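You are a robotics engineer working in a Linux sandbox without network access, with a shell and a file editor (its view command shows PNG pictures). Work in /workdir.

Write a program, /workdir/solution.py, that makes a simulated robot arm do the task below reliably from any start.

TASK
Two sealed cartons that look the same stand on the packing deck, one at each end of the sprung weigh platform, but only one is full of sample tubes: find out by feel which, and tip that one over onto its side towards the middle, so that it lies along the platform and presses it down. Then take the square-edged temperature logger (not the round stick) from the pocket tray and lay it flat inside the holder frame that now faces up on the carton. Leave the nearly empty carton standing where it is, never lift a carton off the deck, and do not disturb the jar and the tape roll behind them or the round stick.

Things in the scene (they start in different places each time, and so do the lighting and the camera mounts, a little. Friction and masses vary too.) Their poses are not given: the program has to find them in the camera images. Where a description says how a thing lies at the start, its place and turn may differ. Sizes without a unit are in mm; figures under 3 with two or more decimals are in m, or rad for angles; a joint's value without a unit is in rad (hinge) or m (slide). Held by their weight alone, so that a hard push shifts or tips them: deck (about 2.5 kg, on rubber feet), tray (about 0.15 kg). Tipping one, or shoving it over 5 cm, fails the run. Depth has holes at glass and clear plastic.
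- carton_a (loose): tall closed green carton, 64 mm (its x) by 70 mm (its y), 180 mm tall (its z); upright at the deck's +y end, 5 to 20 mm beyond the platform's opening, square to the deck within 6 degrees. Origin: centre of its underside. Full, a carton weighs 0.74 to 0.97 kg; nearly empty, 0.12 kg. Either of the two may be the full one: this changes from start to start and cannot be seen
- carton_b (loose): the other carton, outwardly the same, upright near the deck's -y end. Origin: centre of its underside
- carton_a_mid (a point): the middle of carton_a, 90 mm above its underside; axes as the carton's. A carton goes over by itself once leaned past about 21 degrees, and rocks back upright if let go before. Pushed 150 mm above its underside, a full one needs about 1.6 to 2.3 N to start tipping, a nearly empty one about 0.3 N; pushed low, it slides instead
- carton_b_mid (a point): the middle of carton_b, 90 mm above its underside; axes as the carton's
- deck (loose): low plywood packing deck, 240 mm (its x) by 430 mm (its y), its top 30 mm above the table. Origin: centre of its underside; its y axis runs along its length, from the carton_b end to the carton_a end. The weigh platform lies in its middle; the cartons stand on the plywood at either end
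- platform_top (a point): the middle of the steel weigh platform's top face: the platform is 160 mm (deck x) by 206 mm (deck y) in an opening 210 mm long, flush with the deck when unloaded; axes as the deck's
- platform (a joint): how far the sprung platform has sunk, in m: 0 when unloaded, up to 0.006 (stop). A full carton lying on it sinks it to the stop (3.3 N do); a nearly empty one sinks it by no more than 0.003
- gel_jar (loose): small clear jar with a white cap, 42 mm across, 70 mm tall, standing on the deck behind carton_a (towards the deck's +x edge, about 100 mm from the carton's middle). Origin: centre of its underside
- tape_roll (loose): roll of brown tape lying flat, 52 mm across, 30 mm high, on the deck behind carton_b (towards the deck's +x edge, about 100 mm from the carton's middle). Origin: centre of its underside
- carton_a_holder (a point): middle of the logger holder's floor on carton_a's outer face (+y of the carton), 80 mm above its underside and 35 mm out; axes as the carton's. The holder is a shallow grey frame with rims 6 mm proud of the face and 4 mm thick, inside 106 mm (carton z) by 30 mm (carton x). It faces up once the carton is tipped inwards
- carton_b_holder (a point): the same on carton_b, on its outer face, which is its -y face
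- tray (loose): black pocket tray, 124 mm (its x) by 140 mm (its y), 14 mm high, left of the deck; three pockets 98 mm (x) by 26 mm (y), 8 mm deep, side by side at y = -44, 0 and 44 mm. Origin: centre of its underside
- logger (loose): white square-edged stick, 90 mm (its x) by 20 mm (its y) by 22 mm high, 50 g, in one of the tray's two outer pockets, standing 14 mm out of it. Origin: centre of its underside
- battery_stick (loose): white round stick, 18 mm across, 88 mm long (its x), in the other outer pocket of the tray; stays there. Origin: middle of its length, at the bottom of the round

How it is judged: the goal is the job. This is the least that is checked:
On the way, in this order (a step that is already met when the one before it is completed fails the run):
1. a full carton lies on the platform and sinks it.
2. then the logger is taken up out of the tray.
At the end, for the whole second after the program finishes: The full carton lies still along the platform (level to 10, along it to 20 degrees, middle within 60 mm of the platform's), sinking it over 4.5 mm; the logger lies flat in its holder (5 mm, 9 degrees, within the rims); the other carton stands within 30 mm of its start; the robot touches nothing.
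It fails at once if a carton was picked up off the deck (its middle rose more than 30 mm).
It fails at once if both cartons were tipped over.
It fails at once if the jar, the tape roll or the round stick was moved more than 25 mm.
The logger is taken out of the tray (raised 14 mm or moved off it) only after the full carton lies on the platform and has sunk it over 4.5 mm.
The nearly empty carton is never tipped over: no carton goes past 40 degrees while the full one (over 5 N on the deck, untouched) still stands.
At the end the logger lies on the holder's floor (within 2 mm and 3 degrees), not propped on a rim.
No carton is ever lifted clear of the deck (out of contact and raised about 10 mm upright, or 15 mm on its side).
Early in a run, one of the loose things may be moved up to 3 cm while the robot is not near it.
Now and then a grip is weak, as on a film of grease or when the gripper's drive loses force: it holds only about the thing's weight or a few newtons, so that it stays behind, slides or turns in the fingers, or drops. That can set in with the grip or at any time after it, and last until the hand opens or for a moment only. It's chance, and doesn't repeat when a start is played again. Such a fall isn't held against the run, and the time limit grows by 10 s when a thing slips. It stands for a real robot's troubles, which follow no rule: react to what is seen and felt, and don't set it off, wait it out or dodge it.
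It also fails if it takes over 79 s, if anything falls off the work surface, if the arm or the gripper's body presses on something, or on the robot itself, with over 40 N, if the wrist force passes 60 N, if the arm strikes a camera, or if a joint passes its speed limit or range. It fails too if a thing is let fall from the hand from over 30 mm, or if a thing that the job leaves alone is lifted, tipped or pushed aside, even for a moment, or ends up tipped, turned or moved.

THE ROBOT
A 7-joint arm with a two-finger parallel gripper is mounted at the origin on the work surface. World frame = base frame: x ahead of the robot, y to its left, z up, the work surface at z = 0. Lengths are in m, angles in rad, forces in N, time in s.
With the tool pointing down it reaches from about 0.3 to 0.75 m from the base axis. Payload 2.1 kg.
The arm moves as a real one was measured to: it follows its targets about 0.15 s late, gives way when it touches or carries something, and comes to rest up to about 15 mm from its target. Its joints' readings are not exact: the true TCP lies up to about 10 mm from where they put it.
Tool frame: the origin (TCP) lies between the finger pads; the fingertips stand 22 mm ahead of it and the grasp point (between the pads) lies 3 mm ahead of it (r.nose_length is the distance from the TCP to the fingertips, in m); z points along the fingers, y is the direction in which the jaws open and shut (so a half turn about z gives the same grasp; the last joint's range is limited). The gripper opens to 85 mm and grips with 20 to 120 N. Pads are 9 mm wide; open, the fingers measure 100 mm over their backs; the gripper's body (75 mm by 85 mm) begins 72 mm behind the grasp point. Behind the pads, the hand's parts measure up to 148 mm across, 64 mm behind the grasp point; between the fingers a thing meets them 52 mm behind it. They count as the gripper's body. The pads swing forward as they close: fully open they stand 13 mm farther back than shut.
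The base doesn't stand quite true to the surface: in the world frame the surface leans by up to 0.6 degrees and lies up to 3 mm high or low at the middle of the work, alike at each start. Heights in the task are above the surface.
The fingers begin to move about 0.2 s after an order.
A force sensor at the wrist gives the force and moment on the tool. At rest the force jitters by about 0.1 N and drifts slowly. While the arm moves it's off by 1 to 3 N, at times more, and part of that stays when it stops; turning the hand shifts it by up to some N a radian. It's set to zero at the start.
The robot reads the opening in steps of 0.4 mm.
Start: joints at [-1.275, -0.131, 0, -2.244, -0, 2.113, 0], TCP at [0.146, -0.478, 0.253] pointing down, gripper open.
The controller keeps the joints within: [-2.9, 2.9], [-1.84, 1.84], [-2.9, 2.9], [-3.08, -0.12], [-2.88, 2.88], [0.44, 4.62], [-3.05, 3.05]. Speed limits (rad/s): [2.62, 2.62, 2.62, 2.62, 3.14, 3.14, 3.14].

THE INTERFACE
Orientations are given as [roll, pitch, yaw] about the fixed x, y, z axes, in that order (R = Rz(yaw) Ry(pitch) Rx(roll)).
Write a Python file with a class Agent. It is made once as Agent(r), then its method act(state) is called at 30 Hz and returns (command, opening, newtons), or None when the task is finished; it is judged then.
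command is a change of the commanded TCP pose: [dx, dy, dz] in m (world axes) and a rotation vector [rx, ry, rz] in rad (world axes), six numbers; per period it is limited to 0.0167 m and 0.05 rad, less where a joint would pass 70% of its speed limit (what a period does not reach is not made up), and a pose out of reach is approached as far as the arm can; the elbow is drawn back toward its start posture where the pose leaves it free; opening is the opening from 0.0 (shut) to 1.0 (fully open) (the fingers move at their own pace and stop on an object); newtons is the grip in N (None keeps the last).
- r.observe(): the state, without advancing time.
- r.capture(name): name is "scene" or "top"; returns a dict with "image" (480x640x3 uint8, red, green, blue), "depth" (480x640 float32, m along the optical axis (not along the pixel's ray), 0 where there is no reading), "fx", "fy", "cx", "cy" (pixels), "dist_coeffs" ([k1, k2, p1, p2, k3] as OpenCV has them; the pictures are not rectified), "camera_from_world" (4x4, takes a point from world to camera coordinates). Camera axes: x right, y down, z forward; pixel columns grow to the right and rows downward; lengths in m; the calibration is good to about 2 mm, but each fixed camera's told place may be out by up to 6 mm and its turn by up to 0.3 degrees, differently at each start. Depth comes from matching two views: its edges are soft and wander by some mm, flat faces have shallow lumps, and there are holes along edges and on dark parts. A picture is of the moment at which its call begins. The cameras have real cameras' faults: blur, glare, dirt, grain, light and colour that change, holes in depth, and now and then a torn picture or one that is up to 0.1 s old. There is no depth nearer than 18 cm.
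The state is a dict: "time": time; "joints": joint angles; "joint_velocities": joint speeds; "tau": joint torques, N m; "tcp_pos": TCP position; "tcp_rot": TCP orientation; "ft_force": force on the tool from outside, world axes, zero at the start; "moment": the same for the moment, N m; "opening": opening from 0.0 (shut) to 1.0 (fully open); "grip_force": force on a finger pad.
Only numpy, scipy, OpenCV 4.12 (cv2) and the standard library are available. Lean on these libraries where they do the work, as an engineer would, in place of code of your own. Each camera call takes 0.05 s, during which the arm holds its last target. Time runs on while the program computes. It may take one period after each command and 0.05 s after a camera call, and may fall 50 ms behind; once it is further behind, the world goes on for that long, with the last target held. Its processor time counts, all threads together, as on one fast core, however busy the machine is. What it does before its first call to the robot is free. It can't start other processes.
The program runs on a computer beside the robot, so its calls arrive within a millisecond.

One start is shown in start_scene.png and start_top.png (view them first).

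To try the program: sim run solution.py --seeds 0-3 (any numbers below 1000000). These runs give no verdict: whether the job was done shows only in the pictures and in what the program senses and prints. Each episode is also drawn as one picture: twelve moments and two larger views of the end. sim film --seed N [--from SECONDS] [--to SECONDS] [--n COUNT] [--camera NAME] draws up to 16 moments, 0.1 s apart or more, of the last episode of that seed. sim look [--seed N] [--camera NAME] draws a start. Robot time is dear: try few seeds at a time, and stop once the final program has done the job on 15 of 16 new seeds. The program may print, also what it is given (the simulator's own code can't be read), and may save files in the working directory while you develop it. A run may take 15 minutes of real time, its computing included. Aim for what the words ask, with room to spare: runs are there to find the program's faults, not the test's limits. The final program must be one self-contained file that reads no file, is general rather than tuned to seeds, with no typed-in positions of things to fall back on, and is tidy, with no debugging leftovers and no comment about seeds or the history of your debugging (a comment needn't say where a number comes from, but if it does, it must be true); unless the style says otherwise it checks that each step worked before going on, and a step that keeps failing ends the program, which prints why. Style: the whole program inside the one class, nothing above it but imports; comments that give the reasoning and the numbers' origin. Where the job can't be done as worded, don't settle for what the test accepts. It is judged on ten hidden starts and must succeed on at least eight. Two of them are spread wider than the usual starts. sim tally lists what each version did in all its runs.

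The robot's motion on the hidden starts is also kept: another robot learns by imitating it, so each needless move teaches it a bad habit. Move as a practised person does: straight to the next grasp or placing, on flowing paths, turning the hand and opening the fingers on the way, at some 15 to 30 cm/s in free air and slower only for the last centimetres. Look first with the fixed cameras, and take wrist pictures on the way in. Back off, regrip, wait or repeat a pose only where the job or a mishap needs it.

View /workdir/start_scene.png

View /workdir/start_top.png

```bash
cd /workdir; ls -la; sim --help; sim run --help; sim film --help; sim look --help; nproc; python3 -V; python3 -c "import matplotlib"
```

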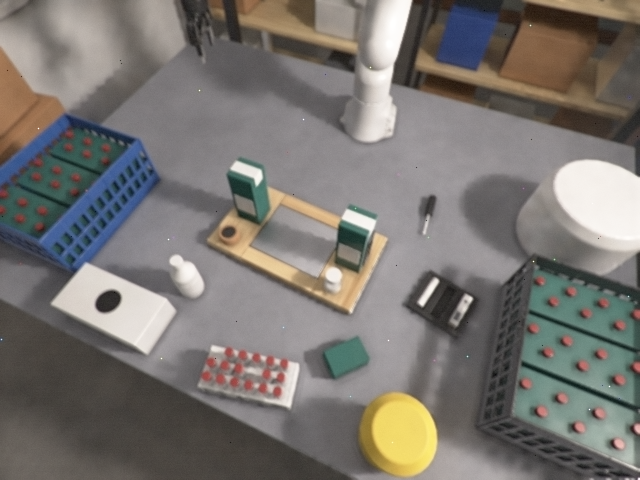

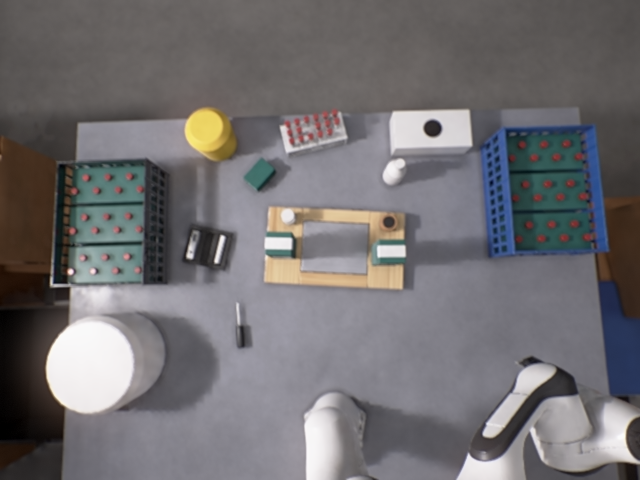

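```text
total 696
drwxr-xr-x  3 agent agent   4096 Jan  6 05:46 .
drwxr-xr-x 23 root  root    4096 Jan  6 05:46 ..
drwxr-xr-x  2 agent agent   4096 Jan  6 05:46 pics
-rw-r--r--  1 agent agent 410881 Jan  1  1970 start_scene.png
-rw-r--r--  1 agent agent 286033 Jan  1  1970 start_top.png
usage: sim [-h] {run,look,film,tally} ...

positional arguments:
  {run,look,film,tally}

options:
  -h, --help            show this help message and exit
usage: sim run [-h] [--seeds SEEDS] [--film] program

positional arguments:
  program

options:
  -h, --help     show this help message and exit
  --seeds SEEDS
  --film
usage: sim film [-h] [--seed SEED] [--from START] [--to STOP] [--n N]
                [--camera CAMERA]

options:
  -h, --help       show this help message and exit
  --seed SEED
  --from START
  --to STOP
  --n N
  --camera CAMERA
usage: sim look [-h] [--seed SEED] [--camera CAMERA]

options:
  -h, --help       show this help message and exit
  --seed SEED
  --camera CAMERA
4
Python 3.13.15
Traceback (most recent call last):
  File "<string>", line 1, in <module>
    import matplotlib
ModuleNotFoundError: No module named 'matplotlib'
```

```bash
cd /workdir; mkdir -p data; cat > cap.py <<'E'
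import numpy as np, pickle, time, os
class Agent:
    def __init__(s,r):
        s.r=r
    def act(s,st):
        r=s.r
        d={'state':st,'caps':[(n,r.capture(n)) for n in ['top','scene']*4]}
        i=len(os.listdir('data'))
        pickle.dump(d,open('data/c%02d_%d.pkl'%(i,os.getpid()),'wb'))
        print(i,st,r.nose_length,[a for a in dir(r) if a[0]!='_'])
        return None
E
time sim run cap.py --seeds 0-7; ls data pics; sim tally
```

```text
seed 0: ran (1.7 s)
  peaks (forces smoothed over 0.04 s; joint_speed as a share of its limit): {'wrist_N': 0.04, 'joint_speed': 0.0}
  printed:
    1 {'time': 0.0, 'joints': array([-1.27500121e+00, -1.27454907e-01,  2.30302563e-06, -2.24335757e+00,
           -2.89264047e-07,  2.11274780e+00,  2.31518885e-06]), 'joint_velocities': array([-0.00256622, -0.00172443, -0.00239272, -0.00048311,  0.00117399,
            0.00404765,  0.00017857]), 'tau': array([ 4.60903924e-02, -2.70316473e+01,  1.37723641e-02,  2.36576420e+01,
            6.84892435e-01,  2.50435684e+00,  1.95720101e-02]), 'tcp_pos': array([ 0.14572685, -0.47820486,  0.25165713]), 'tcp_rot': array([ 3.14159211,  0.00315486, -1.27500109]), 'ft_force': array([0., 0., 0.]), 'moment': array([-0.00151885, -0.00098245, -0.0022846 ]), 'grip_force': 0.0, 'opening': 0.9990632318501171} 0.022 ['IKError', 'capture', 'nose_length', 'observe']
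seed 1: ran (1.7 s)
  peaks (forces smoothed over 0.04 s; joint_speed as a share of its limit): {'wrist_N': 0.04, 'joint_speed': 0.0}
  printed:
    3 {'time': 0.0, 'joints': array([-1.27499976e+00, -1.27453582e-01,  2.86475247e-07, -2.24335901e+00,
            1.19208097e-07,  2.11275163e+00, -5.42900174e-07]), 'joint_velocities': array([-0.00218016, -0.00074398,  0.00264413,  0.00180078,  0.00150538,
            0.00204372,  0.00093493]), 'tau': array([ 5.60490028e-02, -2.69575458e+01,  4.93956660e-02,  2.37458516e+01,
            7.50901128e-01,  2.53281702e+00,  1.84117796e-02]), 'tcp_pos': array([ 0.14572679, -0.47820527,  0.25165614]), 'tcp_rot': array([-3.14159259,  0.0031538 , -1.274999  ]), 'ft_force': array([0., 0., 0.]), 'moment': array([ 0.00225446, -0.00515811,  0.00152608]), 'grip_force': 0.0, 'opening': 0.9990632318501171} 0.022 ['IKError', 'capture', 'nose_length', 'observe']
seed 2: ran (1.7 s)
  peaks (forces smoothed over 0.04 s; joint_speed as a share of its limit): {'wrist_N': 0.04, 'joint_speed': 0.0}
  printed:
    0 {'time': 0.0, 'joints': array([-1.27499782e+00, -1.27453532e-01,  1.21647236e-06, -2.24335770e+00,
           -1.45398562e-06,  2.11275279e+00,  4.20760296e-07]), 'joint_velocities': array([ 0.00171954,  0.00030936,  0.00137583, -0.00240778,  0.00117948,
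            0.00069665,  0.00011885]), 'tau': array([  0.04475357, -27.02556256,  -0.06135491,  23.65683378,
             0.70519334,   2.50938601,  -0.0605805 ]), 'tcp_pos': array([ 0.14572811, -0.47820575,  0.25165681]), 'tcp_rot': array([ 3.14159125,  0.00315138, -1.27499628]), 'ft_force': array([0., 0., 0.]), 'moment': array([ 0.00056778,  0.00296214, -0.00161329]), 'grip_force': 0.0, 'opening': 0.9990632318501171} 0.022 ['IKError', 'capture', 'nose_length', 'observe']
seed 3: ran (1.7 s)
  peaks (forces smoothed over 0.04 s; joint_speed as a share of its limit): {'wrist_N': 0.04, 'joint_speed': 0.0}
  printed:
    2 {'time': 0.0, 'joints': array([-1.27499922e+00, -1.27453793e-01, -2.27765849e-07, -2.24335787e+00,
            2.06534645e-06,  2.11275087e+00,  8.76719561e-07]), 'joint_velocities': array([ 3.41476493e-04,  8.30401313e-04, -7.27288274e-04, -1.79309803e-03,
           -9.95671395e-05, -1.56655574e-03, -2.25428088e-04]), 'tau': array([ 1.19985930e-01, -2.69939187e+01, -2.26673273e-02,  2.35891604e+01,
            7.03266832e-01,  2.55239639e+00,  3.38770835e-02]), 'tcp_pos': array([ 0.14572725, -0.47820541,  0.2516567 ]), 'tcp_rot': array([-3.14159086,  0.00315321, -1.27500139]), 'ft_force': array([0., 0., 0.]), 'moment': array([-0.00150044, -0.00208589, -0.00318968]), 'grip_force': 0.0, 'opening': 0.9990632318501171} 0.022 ['IKError', 'capture', 'nose_length', 'observe']
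seed 4: ran (1.7 s)
  peaks (forces smoothed over 0.04 s; joint_speed as a share of its limit): {'wrist_N': 0.04, 'joint_speed': 0.0}
  printed:
    4 {'time': 0.0, 'joints': array([-1.27499942e+00, -1.27453521e-01,  8.08151709e-07, -2.24335671e+00,
            4.20839306e-07,  2.11275077e+00, -2.26114315e-06]), 'joint_velocities': array([-0.00068949, -0.00180342, -0.00141831,  0.00013952,  0.00091297,
           -0.00048906, -0.00023227]), 'tau': array([  0.07134619, -27.08553327,  -0.04974643,  23.67042313,
             0.66955713,   2.60693915,  -0.07853158]), 'tcp_pos': array([ 0.14572745, -0.47820578,  0.25165708]), 'tcp_rot': array([-3.14159239,  0.00315242, -1.27499658]), 'ft_force': array([0., 0., 0.]), 'moment': array([ 0.00592457, -0.00425528,  0.00636231]), 'grip_force': 0.0, 'opening': 0.9990632318501171} 0.022 ['IKError', 'capture', 'nose_length', 'observe']
seed 5: ran (1.7 s)
  peaks (forces smoothed over 0.04 s; joint_speed as a share of its limit): {'wrist_N': 0.04, 'joint_speed': 0.0}
  printed:
    6 {'time': 0.0, 'joints': array([-1.27499911e+00, -1.27455054e-01,  4.32165149e-07, -2.24336007e+00,
            6.95526600e-07,  2.11274895e+00, -2.69909885e-06]), 'joint_velocities': array([-0.00122108, -0.00297126,  0.00059652, -0.00052427,  0.00106413,
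           -0.00328991, -0.00176293]), 'tau': array([ 1.02253748e-01, -2.71035313e+01,  1.81687891e-02,  2.35550519e+01,
            6.56185337e-01,  2.49098301e+00,  4.98117197e-02]), 'tcp_pos': array([ 0.14572697, -0.47820411,  0.25165615]), 'tcp_rot': array([-3.14159211,  0.00315607, -1.27499634]), 'ft_force': array([0., 0., 0.]), 'moment': array([-0.00050069,  0.0013402 ,  0.00214836]), 'grip_force': 0.0, 'opening': 0.9990632318501171} 0.022 ['IKError', 'capture', 'nose_length', 'observe']
seed 6: ran (1.7 s)
  peaks (forces smoothed over 0.04 s; joint_speed as a share of its limit): {'wrist_N': 0.04, 'joint_speed': 0.0}
  printed:
    5 {'time': 0.0, 'joints': array([-1.27500134e+00, -1.27455292e-01,  3.79937126e-07, -2.24335849e+00,
           -1.93453004e-06,  2.11275254e+00, -1.97251462e-07]), 'joint_velocities': array([ 2.47856331e-04, -2.01009002e-03, -1.04876228e-03,  3.34796789e-04,
            4.37765644e-04, -6.50353984e-04,  1.77420310e-05]), 'tau': array([ 1.34187875e-01, -2.69613857e+01,  1.69347684e-02,  2.36709352e+01,
            6.23441764e-01,  2.54736946e+00, -3.33244563e-02]), 'tcp_pos': array([ 0.14572588, -0.47820617,  0.25165731]), 'tcp_rot': array([ 3.14159095,  0.00315066, -1.27499977]), 'ft_force': array([0., 0., 0.]), 'moment': array([0.00260648, 0.00094853, 0.0012089 ]), 'grip_force': 0.0, 'opening': 0.9990632318501171} 0.022 ['IKError', 'capture', 'nose_length', 'observe']
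seed 7: ran (1.7 s)
  peaks (forces smoothed over 0.04 s; joint_speed as a share of its limit): {'wrist_N': 0.04, 'joint_speed': 0.0}
  printed:
    7 {'time': 0.0, 'joints': array([-1.27500081e+00, -1.27453472e-01,  7.18421985e-08, -2.24336063e+00,
            4.32495847e-07,  2.11274942e+00, -2.73257879e-07]), 'joint_velocities': array([ 0.00019332, -0.00039932,  0.00196021, -0.00199613,  0.00087329,
            0.00107262, -0.0012209 ]), 'tau': array([ 1.98139359e-01, -2.70769450e+01, -1.06307494e-01,  2.37395083e+01,
            6.64108770e-01,  2.42469016e+00,  2.50183149e-02]), 'tcp_pos': array([ 0.14572588, -0.47820421,  0.25165515]), 'tcp_rot': array([-3.14159229,  0.00315774, -1.27500069]), 'ft_force': array([0., 0., 0.]), 'moment': array([-0.00318166,  0.00213071,  0.00577223]), 'grip_force': 0.0, 'opening': 0.9990632318501171} 0.022 ['IKError', 'capture', 'nose_length', 'observe']
8 run
data:
c00_870.pkl
c01_869.pkl
c02_874.pkl
c03_873.pkl
c04_2722.pkl
c05_2728.pkl
c06_2725.pkl
c07_2731.pkl

pics:
version 1, cap.py: 8 runs, on seeds 0-7; peak wrist force 0 N, highest fall 0 mm, largest shift of a thing to be left alone 0 mm
The program as it stands hasn't run.

real	0m23.280s
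user	0m0.039s
sys	0m0.005s
```

```bash
cd /workdir; cat > v.py <<'E'
import pickle,glob,numpy as np,cv2
np.set_printoptions(precision=4,suppress=True,linewidth=150)
fs=sorted(glob.glob('data/c*.pkl'))
T=[];S=[]
for f in fs:
    d=pickle.load(open(f,'rb'))
    for n,c in d['caps'][:2]:
        if f in fs[:2]: print(n,c['fx'],c['fy'],c['cx'],c['cy'],c['dist_coeffs'],'\n',np.linalg.inv(c['camera_from_world']),list(c))
    T.append(d['caps'][0][1]['image'][...,::-1]);S.append(d['caps'][1][1]['image'][...,::-1])
cv2.imwrite('T.png',np.vstack([np.hstack([cv2.resize(t[140:340,140:460],None,fx=2.5,fy=2.5,interpolation=cv2.INTER_CUBIC) for t in T[i:i+2]]) for i in range(0,8,2)]))
cv2.imwrite('S.png',np.vstack([np.hstack([cv2.resize(t[130:380,170:520],None,fx=2.2,fy=2.2,interpolation=cv2.INTER_CUBIC) for t in S[i:i+2]]) for i in range(0,8,2)]))
E
python3 v.py
```

View /workdir/T.png

View /workdir/S.png

```text
top 391.81 391.29 319.48 238.18 [-0.0513  0.063  -0.0003  0.0013 -0.0217] 
 [[ 0.0147 -0.9939  0.1096  0.4218]
 [-0.9996 -0.0174 -0.0238  0.042 ]
 [ 0.0255 -0.1092 -0.9937  1.2569]
 [ 0.      0.      0.      1.    ]] ['image', 'depth', 'fx', 'fy', 'cx', 'cy', 'dist_coeffs', 'camera_from_world']
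scene 381.55 381.17 312.84 238.35 [0. 0. 0. 0. 0.] 
 [[-0.4516  0.752  -0.4802  1.012 ]
 [ 0.8922  0.3755 -0.251   0.2566]
 [-0.0084 -0.5417 -0.8405  0.8939]
 [ 0.      0.      0.      1.    ]] ['image', 'depth', 'fx', 'fy', 'cx', 'cy', 'dist_coeffs', 'camera_from_world']
top 391.81 391.29 319.48 238.18 [-0.0513  0.063  -0.0003  0.0013 -0.0217] 
 [[-0.0073 -0.9945  0.1048  0.4277]
 [-1.      0.0072 -0.002   0.0145]
 [ 0.0012 -0.1048 -0.9945  1.2305]
 [ 0.      0.      0.      1.    ]] ['image', 'depth', 'fx', 'fy', 'cx', 'cy', 'dist_coeffs', 'camera_from_world']
scene 381.55 381.17 312.84 238.35 [0. 0. 0. 0. 0.] 
 [[-0.45    0.7554 -0.4763  0.9928]
 [ 0.893   0.3866 -0.2306  0.2505]
 [ 0.01   -0.5291 -0.8485  0.9082]
 [ 0.      0.      0.      1.    ]] ['image', 'depth', 'fx', 'fy', 'cx', 'cy', 'dist_coeffs', 'camera_from_world']
```

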